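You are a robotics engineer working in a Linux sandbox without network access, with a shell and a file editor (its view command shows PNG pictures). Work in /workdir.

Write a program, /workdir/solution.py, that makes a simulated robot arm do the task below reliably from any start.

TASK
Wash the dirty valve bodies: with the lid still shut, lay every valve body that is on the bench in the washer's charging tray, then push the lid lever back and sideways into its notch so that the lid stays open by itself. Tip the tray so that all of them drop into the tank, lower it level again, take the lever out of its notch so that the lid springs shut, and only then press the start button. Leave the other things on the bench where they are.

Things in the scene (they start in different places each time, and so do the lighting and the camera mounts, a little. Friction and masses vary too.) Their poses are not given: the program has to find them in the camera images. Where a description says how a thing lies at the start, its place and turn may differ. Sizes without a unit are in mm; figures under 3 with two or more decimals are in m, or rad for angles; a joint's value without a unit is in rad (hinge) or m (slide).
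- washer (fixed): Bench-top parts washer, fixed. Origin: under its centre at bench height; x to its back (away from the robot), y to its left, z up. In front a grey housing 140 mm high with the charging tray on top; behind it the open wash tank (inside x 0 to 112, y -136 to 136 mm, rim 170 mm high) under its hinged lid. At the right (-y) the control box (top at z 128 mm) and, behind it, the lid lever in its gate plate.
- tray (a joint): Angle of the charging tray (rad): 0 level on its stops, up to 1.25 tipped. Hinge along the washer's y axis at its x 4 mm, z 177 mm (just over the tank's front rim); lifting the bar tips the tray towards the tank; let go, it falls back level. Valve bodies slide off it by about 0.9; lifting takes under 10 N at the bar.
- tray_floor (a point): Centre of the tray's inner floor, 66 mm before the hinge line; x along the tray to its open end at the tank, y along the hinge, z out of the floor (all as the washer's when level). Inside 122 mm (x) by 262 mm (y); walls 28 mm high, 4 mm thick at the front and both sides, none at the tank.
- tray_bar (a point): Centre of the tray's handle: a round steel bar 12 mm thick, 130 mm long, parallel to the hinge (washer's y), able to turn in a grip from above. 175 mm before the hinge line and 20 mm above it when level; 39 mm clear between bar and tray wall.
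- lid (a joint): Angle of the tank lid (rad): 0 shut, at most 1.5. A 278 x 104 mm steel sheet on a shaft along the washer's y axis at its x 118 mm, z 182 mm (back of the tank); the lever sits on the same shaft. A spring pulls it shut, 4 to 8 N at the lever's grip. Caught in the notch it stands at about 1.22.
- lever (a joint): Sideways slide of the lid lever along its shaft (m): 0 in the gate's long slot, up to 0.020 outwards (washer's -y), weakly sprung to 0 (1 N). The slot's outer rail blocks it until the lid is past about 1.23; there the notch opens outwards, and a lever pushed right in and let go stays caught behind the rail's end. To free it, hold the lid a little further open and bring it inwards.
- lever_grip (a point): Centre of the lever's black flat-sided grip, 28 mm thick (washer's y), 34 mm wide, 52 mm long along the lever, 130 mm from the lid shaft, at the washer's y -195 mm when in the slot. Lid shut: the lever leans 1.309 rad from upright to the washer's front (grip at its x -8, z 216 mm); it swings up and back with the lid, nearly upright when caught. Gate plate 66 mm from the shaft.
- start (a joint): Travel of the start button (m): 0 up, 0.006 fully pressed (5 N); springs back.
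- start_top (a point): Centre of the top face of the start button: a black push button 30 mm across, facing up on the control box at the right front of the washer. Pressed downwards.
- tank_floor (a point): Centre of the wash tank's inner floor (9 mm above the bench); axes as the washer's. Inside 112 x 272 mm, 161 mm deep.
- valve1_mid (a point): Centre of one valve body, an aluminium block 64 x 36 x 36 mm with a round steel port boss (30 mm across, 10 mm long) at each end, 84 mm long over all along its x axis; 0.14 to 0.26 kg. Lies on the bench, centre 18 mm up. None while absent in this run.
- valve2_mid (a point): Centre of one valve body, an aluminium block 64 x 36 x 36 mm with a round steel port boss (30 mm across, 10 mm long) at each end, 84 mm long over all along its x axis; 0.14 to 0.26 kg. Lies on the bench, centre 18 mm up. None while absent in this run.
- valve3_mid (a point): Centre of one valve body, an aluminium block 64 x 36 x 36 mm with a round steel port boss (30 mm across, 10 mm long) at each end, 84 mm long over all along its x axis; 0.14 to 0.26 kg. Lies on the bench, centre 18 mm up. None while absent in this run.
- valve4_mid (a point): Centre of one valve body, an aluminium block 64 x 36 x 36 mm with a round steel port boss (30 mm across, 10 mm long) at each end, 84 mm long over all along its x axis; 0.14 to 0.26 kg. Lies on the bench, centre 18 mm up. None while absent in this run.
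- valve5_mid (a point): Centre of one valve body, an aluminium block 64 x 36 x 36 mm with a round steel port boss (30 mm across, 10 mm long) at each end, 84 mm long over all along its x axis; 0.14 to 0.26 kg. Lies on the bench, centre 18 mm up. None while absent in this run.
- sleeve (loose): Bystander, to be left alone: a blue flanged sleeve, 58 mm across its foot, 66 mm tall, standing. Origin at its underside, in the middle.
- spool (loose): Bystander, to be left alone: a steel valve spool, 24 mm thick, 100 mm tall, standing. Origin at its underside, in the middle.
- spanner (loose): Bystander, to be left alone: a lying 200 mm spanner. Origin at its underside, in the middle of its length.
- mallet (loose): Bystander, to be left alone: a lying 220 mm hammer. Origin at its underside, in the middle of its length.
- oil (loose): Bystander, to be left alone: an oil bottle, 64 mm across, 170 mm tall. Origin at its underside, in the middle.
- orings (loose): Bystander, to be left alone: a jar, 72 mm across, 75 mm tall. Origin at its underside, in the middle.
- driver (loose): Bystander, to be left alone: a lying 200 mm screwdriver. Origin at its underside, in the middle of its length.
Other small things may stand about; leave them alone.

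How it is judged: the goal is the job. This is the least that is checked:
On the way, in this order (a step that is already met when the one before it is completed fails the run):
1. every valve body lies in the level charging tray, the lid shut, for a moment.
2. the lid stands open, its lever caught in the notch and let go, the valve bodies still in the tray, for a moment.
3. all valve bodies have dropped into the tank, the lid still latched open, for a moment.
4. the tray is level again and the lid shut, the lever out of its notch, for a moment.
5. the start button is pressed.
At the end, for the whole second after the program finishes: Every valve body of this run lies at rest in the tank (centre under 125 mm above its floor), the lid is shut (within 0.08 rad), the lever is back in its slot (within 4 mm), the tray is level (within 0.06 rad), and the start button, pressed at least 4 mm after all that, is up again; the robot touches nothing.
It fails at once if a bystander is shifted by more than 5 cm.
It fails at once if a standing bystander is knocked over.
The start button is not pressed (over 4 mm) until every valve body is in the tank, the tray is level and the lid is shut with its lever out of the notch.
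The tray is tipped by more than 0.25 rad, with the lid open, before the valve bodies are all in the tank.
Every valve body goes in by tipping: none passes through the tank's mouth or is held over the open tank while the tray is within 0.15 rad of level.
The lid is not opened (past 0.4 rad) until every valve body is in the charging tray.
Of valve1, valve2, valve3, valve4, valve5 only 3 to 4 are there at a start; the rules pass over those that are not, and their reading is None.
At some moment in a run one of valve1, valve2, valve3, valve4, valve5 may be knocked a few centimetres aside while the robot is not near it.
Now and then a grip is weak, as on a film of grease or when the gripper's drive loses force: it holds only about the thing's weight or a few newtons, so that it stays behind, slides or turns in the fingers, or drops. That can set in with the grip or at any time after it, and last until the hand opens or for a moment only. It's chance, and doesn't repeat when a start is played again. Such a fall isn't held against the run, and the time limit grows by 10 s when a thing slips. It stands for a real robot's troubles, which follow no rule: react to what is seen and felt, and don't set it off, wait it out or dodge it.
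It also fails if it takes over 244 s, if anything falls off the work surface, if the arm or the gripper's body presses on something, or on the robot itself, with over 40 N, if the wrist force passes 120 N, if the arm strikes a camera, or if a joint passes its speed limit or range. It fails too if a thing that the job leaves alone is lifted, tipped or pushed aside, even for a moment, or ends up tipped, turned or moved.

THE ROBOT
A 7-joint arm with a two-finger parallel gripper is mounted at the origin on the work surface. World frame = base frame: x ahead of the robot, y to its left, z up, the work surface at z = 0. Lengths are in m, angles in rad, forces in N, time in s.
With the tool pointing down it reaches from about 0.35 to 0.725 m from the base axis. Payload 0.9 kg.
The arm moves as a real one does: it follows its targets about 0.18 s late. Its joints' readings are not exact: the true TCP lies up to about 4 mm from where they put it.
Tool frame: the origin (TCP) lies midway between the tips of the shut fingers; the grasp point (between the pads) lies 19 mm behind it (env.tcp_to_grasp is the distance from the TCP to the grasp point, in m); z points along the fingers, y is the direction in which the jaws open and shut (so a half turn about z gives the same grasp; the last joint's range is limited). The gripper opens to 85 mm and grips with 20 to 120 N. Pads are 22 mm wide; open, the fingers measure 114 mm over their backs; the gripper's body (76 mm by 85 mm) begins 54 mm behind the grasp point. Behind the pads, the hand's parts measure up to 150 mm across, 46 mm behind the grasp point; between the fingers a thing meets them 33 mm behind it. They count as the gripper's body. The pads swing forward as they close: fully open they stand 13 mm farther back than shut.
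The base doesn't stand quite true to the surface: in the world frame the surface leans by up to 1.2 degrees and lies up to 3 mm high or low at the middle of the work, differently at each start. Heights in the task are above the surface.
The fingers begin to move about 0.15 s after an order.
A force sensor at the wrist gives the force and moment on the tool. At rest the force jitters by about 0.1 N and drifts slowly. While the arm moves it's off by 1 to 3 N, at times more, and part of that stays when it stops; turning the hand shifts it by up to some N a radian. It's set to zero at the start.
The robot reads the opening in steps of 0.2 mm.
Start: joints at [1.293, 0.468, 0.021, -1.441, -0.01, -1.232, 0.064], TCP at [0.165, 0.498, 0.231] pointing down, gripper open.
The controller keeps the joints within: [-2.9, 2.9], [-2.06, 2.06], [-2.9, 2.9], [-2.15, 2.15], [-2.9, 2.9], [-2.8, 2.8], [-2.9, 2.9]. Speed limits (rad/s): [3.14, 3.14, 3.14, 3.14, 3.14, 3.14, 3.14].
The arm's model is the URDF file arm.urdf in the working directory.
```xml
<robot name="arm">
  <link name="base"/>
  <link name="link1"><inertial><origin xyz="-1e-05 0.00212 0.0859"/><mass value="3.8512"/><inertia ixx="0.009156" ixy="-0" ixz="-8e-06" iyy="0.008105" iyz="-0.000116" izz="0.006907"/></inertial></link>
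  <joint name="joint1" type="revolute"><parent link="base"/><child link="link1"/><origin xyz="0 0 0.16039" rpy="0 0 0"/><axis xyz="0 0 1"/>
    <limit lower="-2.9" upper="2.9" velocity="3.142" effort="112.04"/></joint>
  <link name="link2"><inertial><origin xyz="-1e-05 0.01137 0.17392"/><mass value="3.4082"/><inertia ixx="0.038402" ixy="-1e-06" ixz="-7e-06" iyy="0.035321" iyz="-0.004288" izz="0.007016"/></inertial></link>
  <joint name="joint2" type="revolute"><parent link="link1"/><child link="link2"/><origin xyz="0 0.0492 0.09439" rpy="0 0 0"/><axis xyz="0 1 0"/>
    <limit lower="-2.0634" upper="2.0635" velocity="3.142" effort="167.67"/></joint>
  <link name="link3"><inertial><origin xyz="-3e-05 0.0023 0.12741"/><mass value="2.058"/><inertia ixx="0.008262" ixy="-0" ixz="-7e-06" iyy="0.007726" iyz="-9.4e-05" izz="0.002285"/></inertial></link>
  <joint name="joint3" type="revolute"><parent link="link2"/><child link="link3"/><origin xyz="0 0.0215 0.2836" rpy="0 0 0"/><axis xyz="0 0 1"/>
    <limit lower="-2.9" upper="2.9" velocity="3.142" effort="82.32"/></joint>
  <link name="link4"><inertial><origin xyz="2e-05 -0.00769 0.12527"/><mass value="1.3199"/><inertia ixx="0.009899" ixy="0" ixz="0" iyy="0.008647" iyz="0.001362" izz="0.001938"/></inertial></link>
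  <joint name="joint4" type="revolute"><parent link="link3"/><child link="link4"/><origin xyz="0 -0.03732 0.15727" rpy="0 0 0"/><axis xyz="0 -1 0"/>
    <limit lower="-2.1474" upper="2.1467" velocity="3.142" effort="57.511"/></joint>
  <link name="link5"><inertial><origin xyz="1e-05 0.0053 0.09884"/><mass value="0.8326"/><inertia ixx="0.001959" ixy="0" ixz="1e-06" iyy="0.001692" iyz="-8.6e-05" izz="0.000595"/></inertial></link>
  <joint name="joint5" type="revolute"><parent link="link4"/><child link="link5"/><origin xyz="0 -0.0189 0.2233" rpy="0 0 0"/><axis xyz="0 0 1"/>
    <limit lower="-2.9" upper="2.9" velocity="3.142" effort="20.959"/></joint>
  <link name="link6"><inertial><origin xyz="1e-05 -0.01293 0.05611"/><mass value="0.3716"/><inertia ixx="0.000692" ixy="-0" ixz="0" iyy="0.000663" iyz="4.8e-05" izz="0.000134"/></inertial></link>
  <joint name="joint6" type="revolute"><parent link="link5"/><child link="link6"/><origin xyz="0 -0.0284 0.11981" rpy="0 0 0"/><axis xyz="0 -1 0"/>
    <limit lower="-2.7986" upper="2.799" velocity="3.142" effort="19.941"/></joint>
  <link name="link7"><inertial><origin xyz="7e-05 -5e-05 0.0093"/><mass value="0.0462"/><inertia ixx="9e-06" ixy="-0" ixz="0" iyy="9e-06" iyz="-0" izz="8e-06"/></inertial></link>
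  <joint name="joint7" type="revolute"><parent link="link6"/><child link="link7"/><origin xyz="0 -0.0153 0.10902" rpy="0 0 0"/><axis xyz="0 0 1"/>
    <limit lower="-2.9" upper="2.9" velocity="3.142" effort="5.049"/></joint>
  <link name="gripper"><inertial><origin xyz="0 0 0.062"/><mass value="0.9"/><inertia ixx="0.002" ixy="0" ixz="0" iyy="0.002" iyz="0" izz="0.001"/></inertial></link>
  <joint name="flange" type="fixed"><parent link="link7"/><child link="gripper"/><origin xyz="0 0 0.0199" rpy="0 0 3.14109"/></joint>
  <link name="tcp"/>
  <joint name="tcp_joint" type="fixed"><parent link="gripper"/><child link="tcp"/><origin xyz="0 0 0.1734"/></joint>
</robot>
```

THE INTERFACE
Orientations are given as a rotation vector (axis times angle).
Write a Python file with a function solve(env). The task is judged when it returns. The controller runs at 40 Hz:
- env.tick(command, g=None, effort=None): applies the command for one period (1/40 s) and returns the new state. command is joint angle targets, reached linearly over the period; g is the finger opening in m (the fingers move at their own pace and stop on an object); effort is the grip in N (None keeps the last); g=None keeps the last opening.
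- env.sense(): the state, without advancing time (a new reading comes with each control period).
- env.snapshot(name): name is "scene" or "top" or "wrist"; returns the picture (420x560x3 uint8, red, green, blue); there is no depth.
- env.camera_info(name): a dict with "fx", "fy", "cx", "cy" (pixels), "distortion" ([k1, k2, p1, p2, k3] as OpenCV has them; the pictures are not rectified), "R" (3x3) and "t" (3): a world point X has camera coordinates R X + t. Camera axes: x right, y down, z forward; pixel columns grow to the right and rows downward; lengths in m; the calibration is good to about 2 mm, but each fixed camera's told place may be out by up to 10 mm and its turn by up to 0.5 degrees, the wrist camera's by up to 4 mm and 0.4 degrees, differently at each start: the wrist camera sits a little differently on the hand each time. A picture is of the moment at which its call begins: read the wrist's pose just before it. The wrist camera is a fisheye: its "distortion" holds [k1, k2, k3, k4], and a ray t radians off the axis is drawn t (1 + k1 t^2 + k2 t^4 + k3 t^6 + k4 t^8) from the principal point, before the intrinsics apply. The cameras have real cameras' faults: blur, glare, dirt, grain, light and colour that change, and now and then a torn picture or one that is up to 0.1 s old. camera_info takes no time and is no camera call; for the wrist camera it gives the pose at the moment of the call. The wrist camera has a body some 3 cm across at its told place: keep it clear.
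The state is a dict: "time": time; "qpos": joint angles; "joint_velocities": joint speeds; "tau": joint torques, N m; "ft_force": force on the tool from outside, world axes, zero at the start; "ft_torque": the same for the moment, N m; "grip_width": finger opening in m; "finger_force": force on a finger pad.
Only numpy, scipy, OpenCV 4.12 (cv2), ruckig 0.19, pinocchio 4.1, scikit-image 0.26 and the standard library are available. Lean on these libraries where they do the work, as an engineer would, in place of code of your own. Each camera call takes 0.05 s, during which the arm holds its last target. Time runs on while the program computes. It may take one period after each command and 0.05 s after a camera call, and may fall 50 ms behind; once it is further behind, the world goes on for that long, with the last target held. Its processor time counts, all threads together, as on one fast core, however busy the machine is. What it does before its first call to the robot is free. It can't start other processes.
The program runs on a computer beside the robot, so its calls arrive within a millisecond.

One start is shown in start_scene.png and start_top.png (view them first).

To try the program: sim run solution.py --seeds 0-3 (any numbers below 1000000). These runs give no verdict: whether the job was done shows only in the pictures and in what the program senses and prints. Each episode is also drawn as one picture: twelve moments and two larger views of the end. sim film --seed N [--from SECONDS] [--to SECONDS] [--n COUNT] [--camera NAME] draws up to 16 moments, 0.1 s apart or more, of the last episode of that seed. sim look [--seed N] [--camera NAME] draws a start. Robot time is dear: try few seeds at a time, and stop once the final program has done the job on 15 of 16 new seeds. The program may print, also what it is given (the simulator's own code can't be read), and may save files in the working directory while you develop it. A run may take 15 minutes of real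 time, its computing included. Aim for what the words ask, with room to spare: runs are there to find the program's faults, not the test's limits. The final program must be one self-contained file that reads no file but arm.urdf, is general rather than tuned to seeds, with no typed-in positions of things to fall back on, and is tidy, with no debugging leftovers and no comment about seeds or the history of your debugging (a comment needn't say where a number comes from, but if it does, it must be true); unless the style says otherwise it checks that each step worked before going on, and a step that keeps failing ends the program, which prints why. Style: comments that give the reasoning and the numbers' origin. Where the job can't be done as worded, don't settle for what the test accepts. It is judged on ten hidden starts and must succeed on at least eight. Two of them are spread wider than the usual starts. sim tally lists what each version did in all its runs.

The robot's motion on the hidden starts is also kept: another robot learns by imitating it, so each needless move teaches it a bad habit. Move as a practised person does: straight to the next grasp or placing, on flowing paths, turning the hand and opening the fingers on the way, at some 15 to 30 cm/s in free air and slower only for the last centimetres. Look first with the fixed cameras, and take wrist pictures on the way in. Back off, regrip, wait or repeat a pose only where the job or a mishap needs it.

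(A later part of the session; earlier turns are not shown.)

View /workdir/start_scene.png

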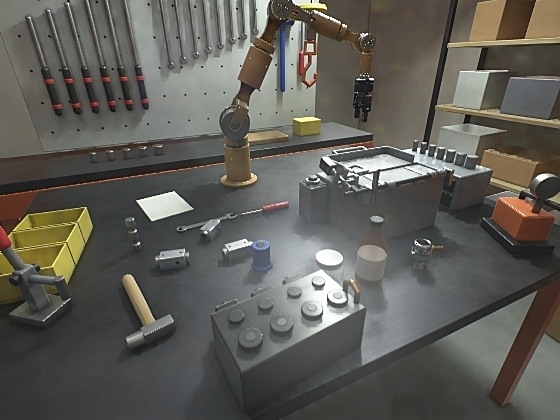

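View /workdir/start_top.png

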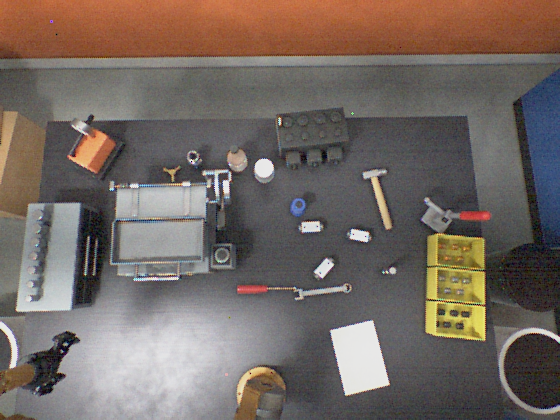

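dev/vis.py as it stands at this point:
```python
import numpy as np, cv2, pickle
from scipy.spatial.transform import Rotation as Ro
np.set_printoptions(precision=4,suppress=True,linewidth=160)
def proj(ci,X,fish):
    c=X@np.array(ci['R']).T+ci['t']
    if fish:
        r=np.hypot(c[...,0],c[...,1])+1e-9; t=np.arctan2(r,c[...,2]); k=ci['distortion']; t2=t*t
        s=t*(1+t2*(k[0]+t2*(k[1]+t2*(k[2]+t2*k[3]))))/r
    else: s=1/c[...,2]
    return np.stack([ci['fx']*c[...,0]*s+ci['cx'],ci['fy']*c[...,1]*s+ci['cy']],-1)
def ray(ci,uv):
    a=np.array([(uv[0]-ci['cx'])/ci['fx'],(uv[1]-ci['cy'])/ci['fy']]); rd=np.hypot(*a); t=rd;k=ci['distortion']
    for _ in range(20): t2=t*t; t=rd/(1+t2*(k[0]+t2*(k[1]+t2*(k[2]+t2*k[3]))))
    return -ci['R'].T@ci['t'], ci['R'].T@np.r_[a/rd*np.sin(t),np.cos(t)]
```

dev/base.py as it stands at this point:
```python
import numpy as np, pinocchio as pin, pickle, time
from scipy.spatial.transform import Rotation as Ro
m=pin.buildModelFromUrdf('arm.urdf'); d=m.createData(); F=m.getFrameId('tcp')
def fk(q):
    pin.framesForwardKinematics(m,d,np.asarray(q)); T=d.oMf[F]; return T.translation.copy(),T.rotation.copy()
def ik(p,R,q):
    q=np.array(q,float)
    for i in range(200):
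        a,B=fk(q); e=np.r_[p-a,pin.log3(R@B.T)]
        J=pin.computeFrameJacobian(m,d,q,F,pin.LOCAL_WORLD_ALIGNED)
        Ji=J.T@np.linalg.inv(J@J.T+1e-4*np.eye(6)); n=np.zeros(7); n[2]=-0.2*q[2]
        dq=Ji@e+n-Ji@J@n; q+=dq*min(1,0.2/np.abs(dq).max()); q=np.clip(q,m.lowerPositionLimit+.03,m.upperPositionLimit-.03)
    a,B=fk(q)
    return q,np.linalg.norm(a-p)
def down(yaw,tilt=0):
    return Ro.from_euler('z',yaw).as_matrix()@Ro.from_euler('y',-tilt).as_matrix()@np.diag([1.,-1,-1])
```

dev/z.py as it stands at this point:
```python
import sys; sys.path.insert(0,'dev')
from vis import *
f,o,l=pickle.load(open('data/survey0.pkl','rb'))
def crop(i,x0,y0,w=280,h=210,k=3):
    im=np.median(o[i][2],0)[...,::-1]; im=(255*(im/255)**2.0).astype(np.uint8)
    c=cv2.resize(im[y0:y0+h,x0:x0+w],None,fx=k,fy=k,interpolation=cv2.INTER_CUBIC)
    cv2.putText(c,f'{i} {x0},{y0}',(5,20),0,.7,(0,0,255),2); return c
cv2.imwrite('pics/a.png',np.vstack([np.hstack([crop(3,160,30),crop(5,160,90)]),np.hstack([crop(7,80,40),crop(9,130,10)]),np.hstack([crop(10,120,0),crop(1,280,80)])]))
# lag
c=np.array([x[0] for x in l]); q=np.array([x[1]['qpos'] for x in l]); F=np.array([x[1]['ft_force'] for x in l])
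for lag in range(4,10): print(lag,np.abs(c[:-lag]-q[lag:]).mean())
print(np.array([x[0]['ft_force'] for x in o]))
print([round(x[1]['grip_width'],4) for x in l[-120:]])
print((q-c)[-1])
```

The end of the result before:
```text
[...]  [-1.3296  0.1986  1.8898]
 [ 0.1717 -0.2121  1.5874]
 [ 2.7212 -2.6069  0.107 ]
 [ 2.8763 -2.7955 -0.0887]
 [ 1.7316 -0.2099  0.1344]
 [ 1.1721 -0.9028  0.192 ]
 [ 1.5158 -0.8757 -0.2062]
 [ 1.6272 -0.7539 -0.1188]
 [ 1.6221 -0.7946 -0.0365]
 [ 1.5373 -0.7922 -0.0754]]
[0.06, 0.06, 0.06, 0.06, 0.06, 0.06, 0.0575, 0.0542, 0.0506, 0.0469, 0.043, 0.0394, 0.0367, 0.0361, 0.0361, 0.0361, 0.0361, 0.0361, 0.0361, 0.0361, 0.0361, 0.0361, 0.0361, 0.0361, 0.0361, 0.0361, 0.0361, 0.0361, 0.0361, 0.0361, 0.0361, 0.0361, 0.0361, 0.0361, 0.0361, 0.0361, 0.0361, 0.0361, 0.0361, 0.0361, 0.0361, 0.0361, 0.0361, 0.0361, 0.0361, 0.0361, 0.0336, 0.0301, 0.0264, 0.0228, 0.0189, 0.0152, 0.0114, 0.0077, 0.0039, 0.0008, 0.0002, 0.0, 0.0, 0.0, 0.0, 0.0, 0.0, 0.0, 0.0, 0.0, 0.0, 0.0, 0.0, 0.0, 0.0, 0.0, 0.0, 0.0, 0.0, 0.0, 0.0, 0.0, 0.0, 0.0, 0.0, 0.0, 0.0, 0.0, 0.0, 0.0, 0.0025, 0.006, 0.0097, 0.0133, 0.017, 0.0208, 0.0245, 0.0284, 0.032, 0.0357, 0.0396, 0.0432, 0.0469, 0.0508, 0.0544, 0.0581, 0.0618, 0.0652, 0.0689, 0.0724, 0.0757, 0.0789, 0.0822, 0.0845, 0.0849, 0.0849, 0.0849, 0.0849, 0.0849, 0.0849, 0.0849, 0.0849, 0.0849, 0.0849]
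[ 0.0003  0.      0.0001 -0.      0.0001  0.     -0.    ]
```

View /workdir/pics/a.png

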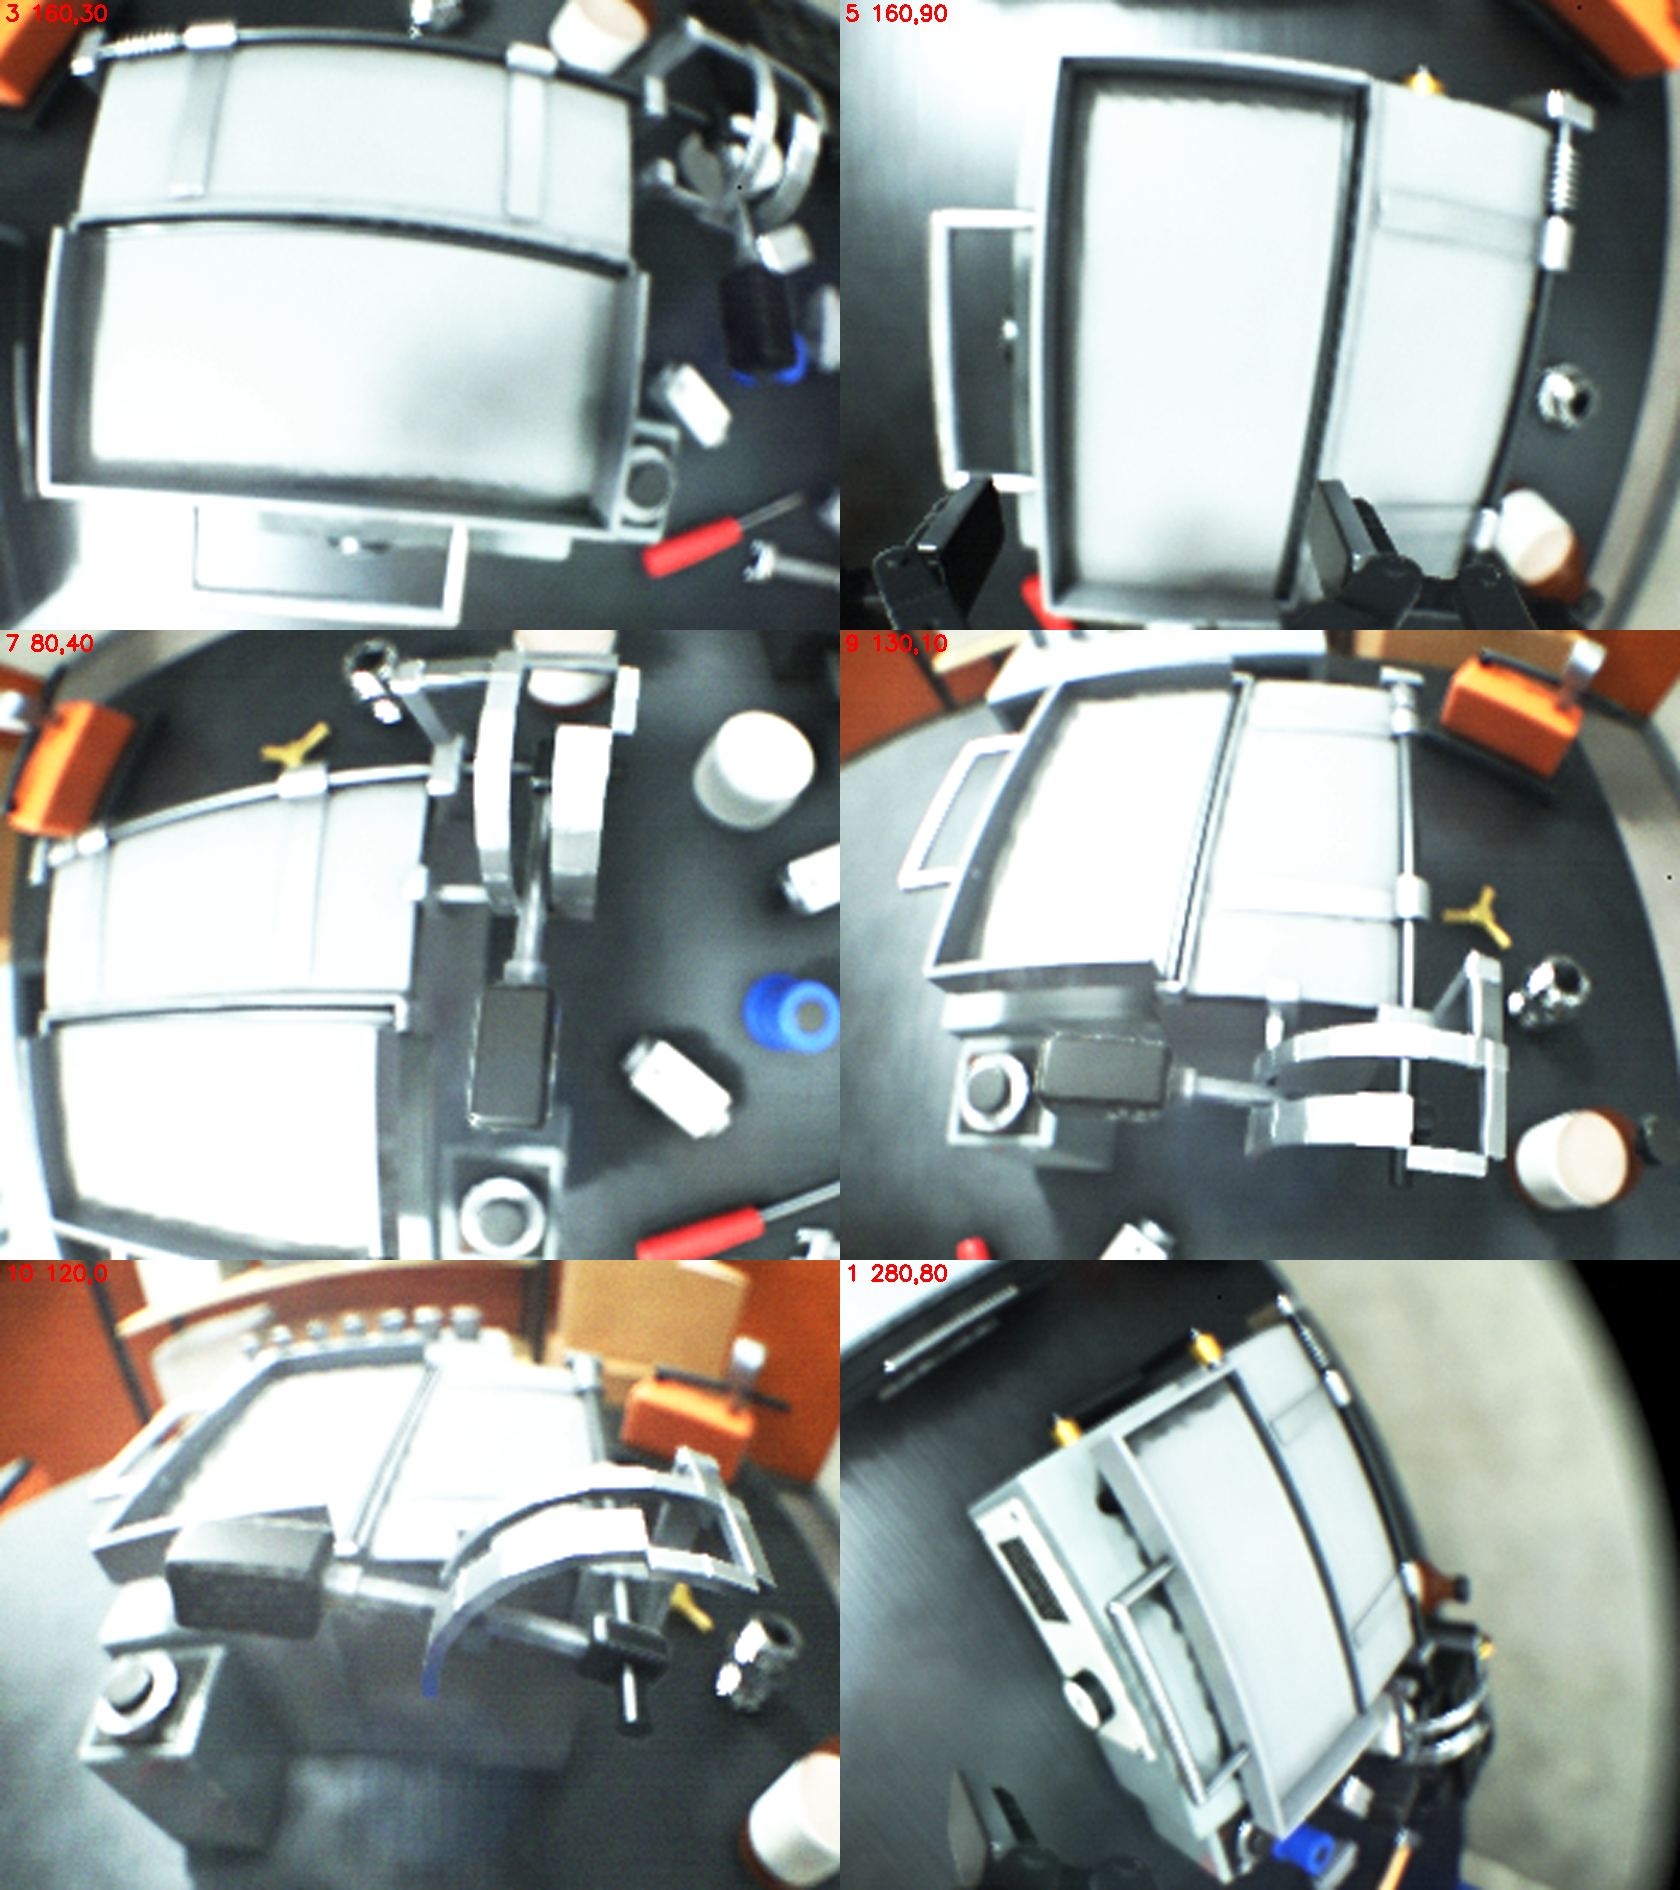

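```bash
cd /workdir; cat > dev/tri.py <<'E'
import sys; sys.path.insert(0,'dev')
from vis import *
f,o,l=pickle.load(open('data/survey0.pkl','rb'))
P={3:(0,0,160,30),5:(840,0,160,90),7:(0,630,80,40),9:(840,630,130,10),10:(0,1260,120,0),1:(840,1260,280,80)}
L={'FL':{3:(39,495),5:(1060,57),1:(1097,1440)},'FR':{3:(625,540),5:(1045,615),9:(925,972),10:(92,1550),1:(1280,1838)},
'BR':{3:(648,272),9:(1155,962),10:(330,1510)},'BL':{3:(52,230),5:(1368,78),9:(1232,655)},
'btn':{3:(650,480),7:(503,1218),9:(988,1088),10:(127,1690)},'cFR':{9:(948,1140),10:(80,1755)},'cBR':{9:(1052,1145),10:(188,1762),7:(565,1155)},'cBL':{7:(443,1150),10:(225,1645)},
'railI':{7:(553,728),9:(1412,1093),10:(645,1510)},'railO':{7:(610,728),9:(1412,1143),10:(650,1548)},'gateBO':{7:(640,670),9:(1485,1175),10:(760,1590)},
'shaft':{9:(1403,1185),10:(637,1730)},'lidBL':{3:(110,62),5:(1548,125)},'lidBR':{3:(630,102),7:(425,787),9:(1400,1005)},'lidFR':{3:(628,245),7:(410,990),9:(1190,990)},
'raillow':{10:(430,1692),9:(1250,1150),7:(592,918)},'barR':{3:(452,617),5:(955,478),9:(908,882),1:(1200,1797)},'barL':{5:(938,218),9:(975,745),1:(1117,1610)},
'post':{7:(405,675),9:(1482,960),10:(690,1457),3:(693,28)},'gripTopFO':{7:(545,1125),9:(1040,1100),10:(167,1570)},'gripTopBO':{7:(552,988),9:(1168,1100),10:(322,1552)},'hFL':{1:(968,1508),5:(1018,100)},'ribR':{3:(527,222),7:(293,982),9:(1222,897)},'ribL':{3:(187,197),5:(1380,210),9:(1250,722)}}
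X={}
for k,v in L.items():
    A=0;b=0;rs=[]
    for i,(x,y) in v.items():
        ox,oy,x0,y0=P[i]; C,r=ray(o[i][1],(x0+(x-ox+.5)/3-.5,y0+(y-oy+.5)/3-.5)); M=np.eye(3)-np.outer(r,r); A=A+M;b=b+M@C; rs.append((M,C))
    X[k]=np.linalg.solve(A,b),max(np.linalg.norm(M@(np.linalg.solve(A,b)-C)) for M,C in rs)
K={'FL':(-127,135,205),'FR':(-127,-135,205),'BR':(-1,-135,205),'BL':(-1,135,205),'barR':(-171,-62,197),'barL':(-171,62,197),'lidBL':(114,139,182),'lidBR':(114,-139,182)}
a=np.array([X[k][0] for k in K]); b=np.array(list(K.values()))/1e3
R,_=Ro.align_vectors(a-a.mean(0),b-b.mean(0)); t=a.mean(0)-R.apply(b.mean(0)); print(R.as_rotvec(),t)
for k in X: print(k,np.round(R.inv().apply(X[k][0]-t)*1e3,1),round(X[k][1]*1e3,1))
E
python dev/tri.py
```

```text
[ 0.0168  0.0186 -0.0846] [0.5224 0.2923 0.0069]
FL [-125.2  136.2  194.6] 6.6
FR [-124.2 -135.1  205.8] 4.5
BR [   0.2 -135.3  202.8] 0.9
BL [ -0.6 131.8 210. ] 3.2
btn [-104.9 -182.9  147.2] 3.4
cFR [-142.9 -210.2  127.5] 1.0
cBR [ -74.7 -210.8  117.4] 2.3
cBL [ -75.5 -141.9  124.1] 2.2
railI [ 104.3 -199.6  251. ] 2.7
railO [ 104.7 -216.9  251.3] 1.9
gateBO [ 130.7 -224.7  252. ] 2.3
shaft [ 118.  -225.2  185.6] 0.2
lidBL [108.6 137.7 183.6] 0.1
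lidBR [ 110.2 -137.5  180.8] 3.9
lidFR [  14.8 -137.8  179.7] 5.8
raillow [  48.7 -215.4  180.3] 2.3
barR [-169.4  -60.6  199.1] 2.8
barL [-169.5   62.8  201.2] 1.6
post [ 130.6 -143.3  246.6] 0.7
gripTopFO [ -29.6 -207.   235.2] 1.6
gripTopBO [  19.1 -205.1  232.7] 3.9
hFL [-172.4  135.6   79.9] 5.5
ribR [ 18.5 -80.5 178.9] 3.7
ribL [ 19.1  78.4 179.5] 3.5
```

```bash
cd /workdir; cat > dev/mk2.py <<'E'
import sys; sys.path.insert(0,'dev')
from base import *
q=np.array([1.293, 0.468, 0.021, -1.441, -0.01, -1.232, 0.064])
W=np.array([[.165,.498,.231,1.25],[.27,.40,.30,.9],[.39,.25,.31,.4],[.45,.05,.31,0.1],[.47,-.1,.28,0],[.48,-.17,.2,-.2]])
s=np.r_[0,np.cumsum(np.linalg.norm(np.diff(W[:,:3],axis=0),axis=1))]
t=np.arange(0,s[-1],.28/40); P=np.array([np.interp(t,s,W[:,k]) for k in range(4)]).T
P=np.vstack([[P[0]]*20,P,[P[-1]]*30]); h=np.hanning(23)[1:-1]; h/=h.sum()
P=np.array([np.convolve(P[:,k],h,'valid') for k in range(4)]).T
Q=[]
for p in P:
    q,e=ik(p[:3],down(p[3]),q); Q.append(np.round(q,5).tolist())
print(len(Q))
open('dev/probe2.py','w').write(f'''
import numpy as np,pickle
Q={Q}
def solve(env):
    out=[]; log=[]
    fixed={{c:(env.camera_info(c),[env.snapshot(c) for _ in range(3)]) for c in ['top','scene']}}
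    def shot(): out.append((env.sense(),env.camera_info('wrist'),env.snapshot('wrist')))
    shot(); i=0; nxt=30
    while i<len(Q):
        if i>=nxt and i+3<len(Q):
            log.append((Q[i+1],env.tick(Q[i+1]))); shot(); i+=3; nxt+=15
        else:
            log.append((Q[i],env.tick(Q[i]))); i+=1
    shot()
    pickle.dump((fixed,out,log),open('data/tmp.pkl','wb'))
''')
E
python dev/mk2.py; for s in $(seq 0 11); do sim run dev/probe2.py --seeds $s | head -2; mv data/tmp.pkl data/fly_$s.pkl; done
python -c "
import sys; sys.path.insert(0,'dev')
from base import *
import cv2
np.set_printoptions(precision=4,suppress=True,linewidth=150)
f,o,l=pickle.load(open('data/fly_0.pkl','rb'))
t=np.array([x[1]['time'] for x in l]); v=np.array([x[1]['joint_velocities'][0] for x in l]); print(np.round(np.c_[t,v][20:75].T,3))
rows=[]
for s in range(12):
    f,o,l=pickle.load(open(f'data/fly_{s}.pkl','rb'))
    p,R=fk(o[0][0]['qpos']); ci=o[0][1]; print(s,R.T@(-ci['R'].T@ci['t']-p),(R.T@ci['R'].T)[:,2],ci['fx'],ci['cx'],-f['top'][0]['R'].T@f['top'][0]['t'],len(o))
    rows.append(np.hstack([o[k][2][...,::-1] for k in (3,6,9)]))
cv2.imwrite('pics/a.png',np.vstack([rows[i] for i in (1,2,4,6,11)]))
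"
```

View /workdir/pics/a.png

```text
148
seed 0: ran (5.4 s)
  peaks (forces smoothed over 0.04 s; joint_speed as a share of its limit): {'wrist_N': 0.99, 'joint_speed': 0.21}
seed 1: ran (5.4 s)
  peaks (forces smoothed over 0.04 s; joint_speed as a share of its limit): {'wrist_N': 1.0, 'joint_speed': 0.21}
seed 2: ran (5.4 s)
  peaks (forces smoothed over 0.04 s; joint_speed as a share of its limit): {'wrist_N': 0.99, 'joint_speed': 0.21}
seed 3: ran (5.4 s)
  peaks (forces smoothed over 0.04 s; joint_speed as a share of its limit): {'wrist_N': 1.0, 'joint_speed': 0.21}
seed 4: ran (5.4 s)
  peaks (forces smoothed over 0.04 s; joint_speed as a share of its limit): {'wrist_N': 1.0, 'joint_speed': 0.21}
seed 5: ran (5.4 s)
  peaks (forces smoothed over 0.04 s; joint_speed as a share of its limit): {'wrist_N': 1.0, 'joint_speed': 0.21}
seed 6: ran (5.4 s)
  peaks (forces smoothed over 0.04 s; joint_speed as a share of its limit): {'wrist_N': 0.98, 'joint_speed': 0.21}
seed 7: ran (5.4 s)
  peaks (forces smoothed over 0.04 s; joint_speed as a share of its limit): {'wrist_N': 1.0, 'joint_speed': 0.21}
seed 8: ran (5.4 s)
  peaks (forces smoothed over 0.04 s; joint_speed as a share of its limit): {'wrist_N': 0.99, 'joint_speed': 0.21}
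seed 9: ran (5.4 s)
  peaks (forces smoothed over 0.04 s; joint_speed as a share of its limit): {'wrist_N': 1.0, 'joint_speed': 0.21}
seed 10: ran (5.4 s)
  peaks (forces smoothed over 0.04 s; joint_speed as a share of its limit): {'wrist_N': 1.03, 'joint_speed': 0.21}
seed 11: ran (5.4 s)
  peaks (forces smoothed over 0.04 s; joint_speed as a share of its limit): {'wrist_N': 0.99, 'joint_speed': 0.21}
[[ 0.875  0.9    0.925  0.95   0.975  1.     1.025  1.05   1.075  1.1    1.125  1.2    1.225  1.25   1.275  1.3    1.325  1.35   1.375  1.4    1.425
   1.45   1.475  1.5    1.575  1.6    1.625  1.65   1.675  1.7    1.725  1.75   1.775  1.8    1.825  1.85   1.875  1.95   1.975  2.     2.025  2.05
   2.075  2.1    2.125  2.15   2.175  2.2    2.225  2.25   2.325  2.35   2.375  2.4    2.425]
 [-0.343 -0.368 -0.387 -0.406 -0.419 -0.429 -0.443 -0.453 -0.46  -0.468 -0.472 -0.486 -0.476 -0.48  -0.496 -0.51  -0.518 -0.524 -0.536 -0.542 -0.551
  -0.553 -0.56  -0.563 -0.564 -0.559 -0.564 -0.573 -0.587 -0.595 -0.597 -0.605 -0.602 -0.608 -0.603 -0.599 -0.601 -0.593 -0.57  -0.574 -0.586 -0.593
  -0.59  -0.593 -0.602 -0.604 -0.603 -0.609 -0.604 -0.611 -0.61  -0.59  -0.594 -0.61  -0.616]]
0 [ 0.0768  0.0135 -0.1432] [-0.3007 -0.0006  0.9537] 187.17125 279.07124999999996 [ 0.3712 -0.0811  1.2699] 10
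1 [ 0.0768  0.0135 -0.1431] [-0.3008 -0.0006  0.9537] 187.17125 279.07124999999996 [ 0.3697 -0.0535  1.2886] 10
2 [ 0.0768  0.0135 -0.1432] [-0.3007 -0.0006  0.9537] 187.17125 279.07124999999996 [ 0.3587 -0.0578  1.2938] 10
3 [ 0.0768  0.0135 -0.1432] [-0.3007 -0.0006  0.9537] 187.17125 279.07124999999996 [ 0.3502 -0.0638  1.2885] 10
4 [ 0.0768  0.0135 -0.1432] [-0.3007 -0.0006  0.9537] 187.17125 279.07124999999996 [ 0.3654 -0.064   1.2924] 10
5 [ 0.0768  0.0135 -0.1432] [-0.3007 -0.0006  0.9537] 187.17125 279.07124999999996 [ 0.3608 -0.0663  1.275 ] 10
6 [ 0.0768  0.0135 -0.1432] [-0.3007 -0.0006  0.9537] 187.17125 279.07124999999996 [ 0.4041 -0.0738  1.2858] 10
7 [ 0.0768  0.0135 -0.1432] [-0.3007 -0.0006  0.9537] 187.17125 279.07124999999996 [ 0.3322 -0.0871  1.2692] 10
8 [ 0.0768  0.0135 -0.1432] [-0.3007 -0.0006  0.9537] 187.17125 279.07124999999996 [ 0.3912 -0.0475  1.2854] 10
9 [ 0.0768  0.0135 -0.1432] [-0.3007 -0.0006  0.9537] 187.17125 279.07124999999996 [ 0.3807 -0.0454  1.2937] 10
10 [ 0.0768  0.0135 -0.1432] [-0.3007 -0.0006  0.9537] 187.17125 279.07124999999996 [ 0.4052 -0.0782  1.3001] 10
11 [ 0.0768  0.0135 -0.1432] [-0.3007 -0.0006  0.9537] 187.17125 279.07124999999996 [ 0.3451 -0.0559  1.293 ] 10
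```

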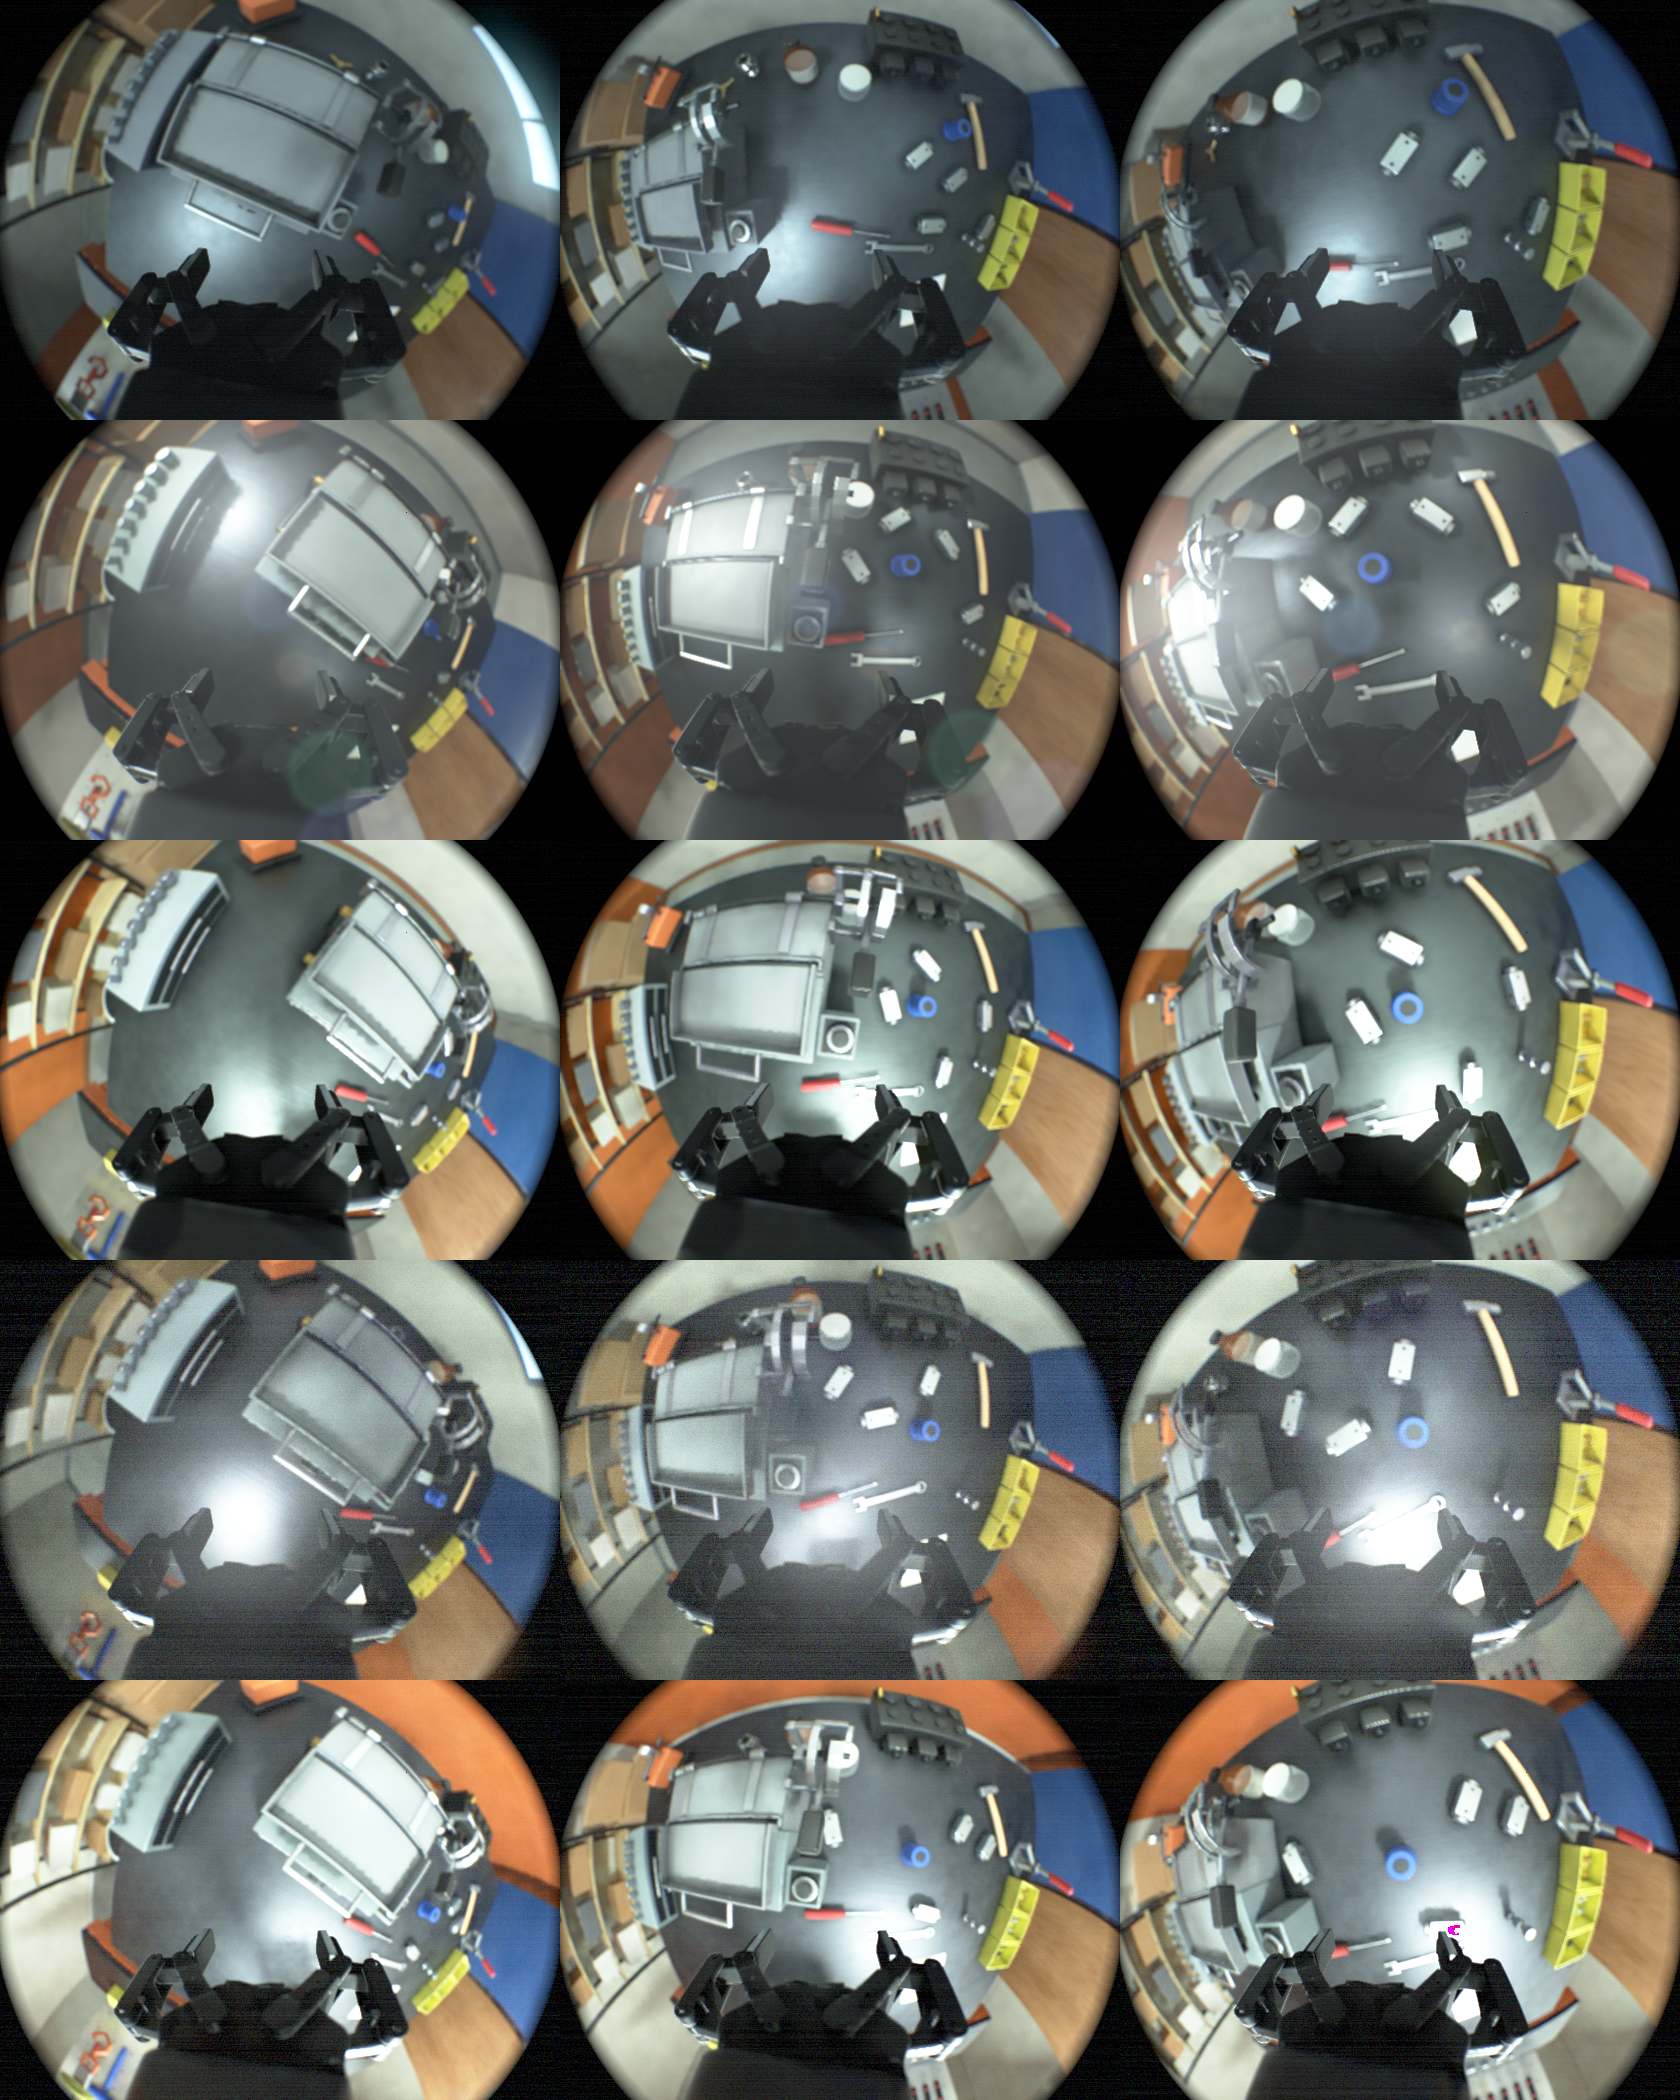

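```bash
cd /workdir; cat > dev/z.py <<'E'
import sys; sys.path.insert(0,'dev')
from vis import *
from base import fk
rows=[]
for s in range(8):
    f,o,l=pickle.load(open(f'data/fly_{s}.pkl','rb'))
    p,R=fk(o[0][0]['qpos']); ci=o[0][1]
    im=np.mean([x[2] for x in o],0)[...,::-1]; im=(255*(im/255)**.7).astype(np.uint8)
    k=5;x0,y0=165,240
    c=cv2.resize(im[y0:y0+60,x0:x0+200],None,fx=k*.8,fy=k*.8,interpolation=cv2.INTER_CUBIC); k=4
    for sg in(1,-1):
        for X in [(.011,.0427,-.0132),(-.011,.0427,-.0132),(.011,.0502,-.0132),(-.011,.0427,-.0507),(.011,.0427,-.0507)]:
            uv=proj(ci,p+R@(np.array(X)*[1,sg,1]),1); cv2.circle(c,tuple(np.round((uv-[x0,y0]+.5)*k-.5).astype(int)),2,(0,0,255),-1)
    rows.append(c)
cv2.imwrite('pics/a.png',np.vstack([np.hstack(rows[i*2:i*2+2]) for i in range(4)]))
E
python dev/z.py
```

View /workdir/pics/a.png

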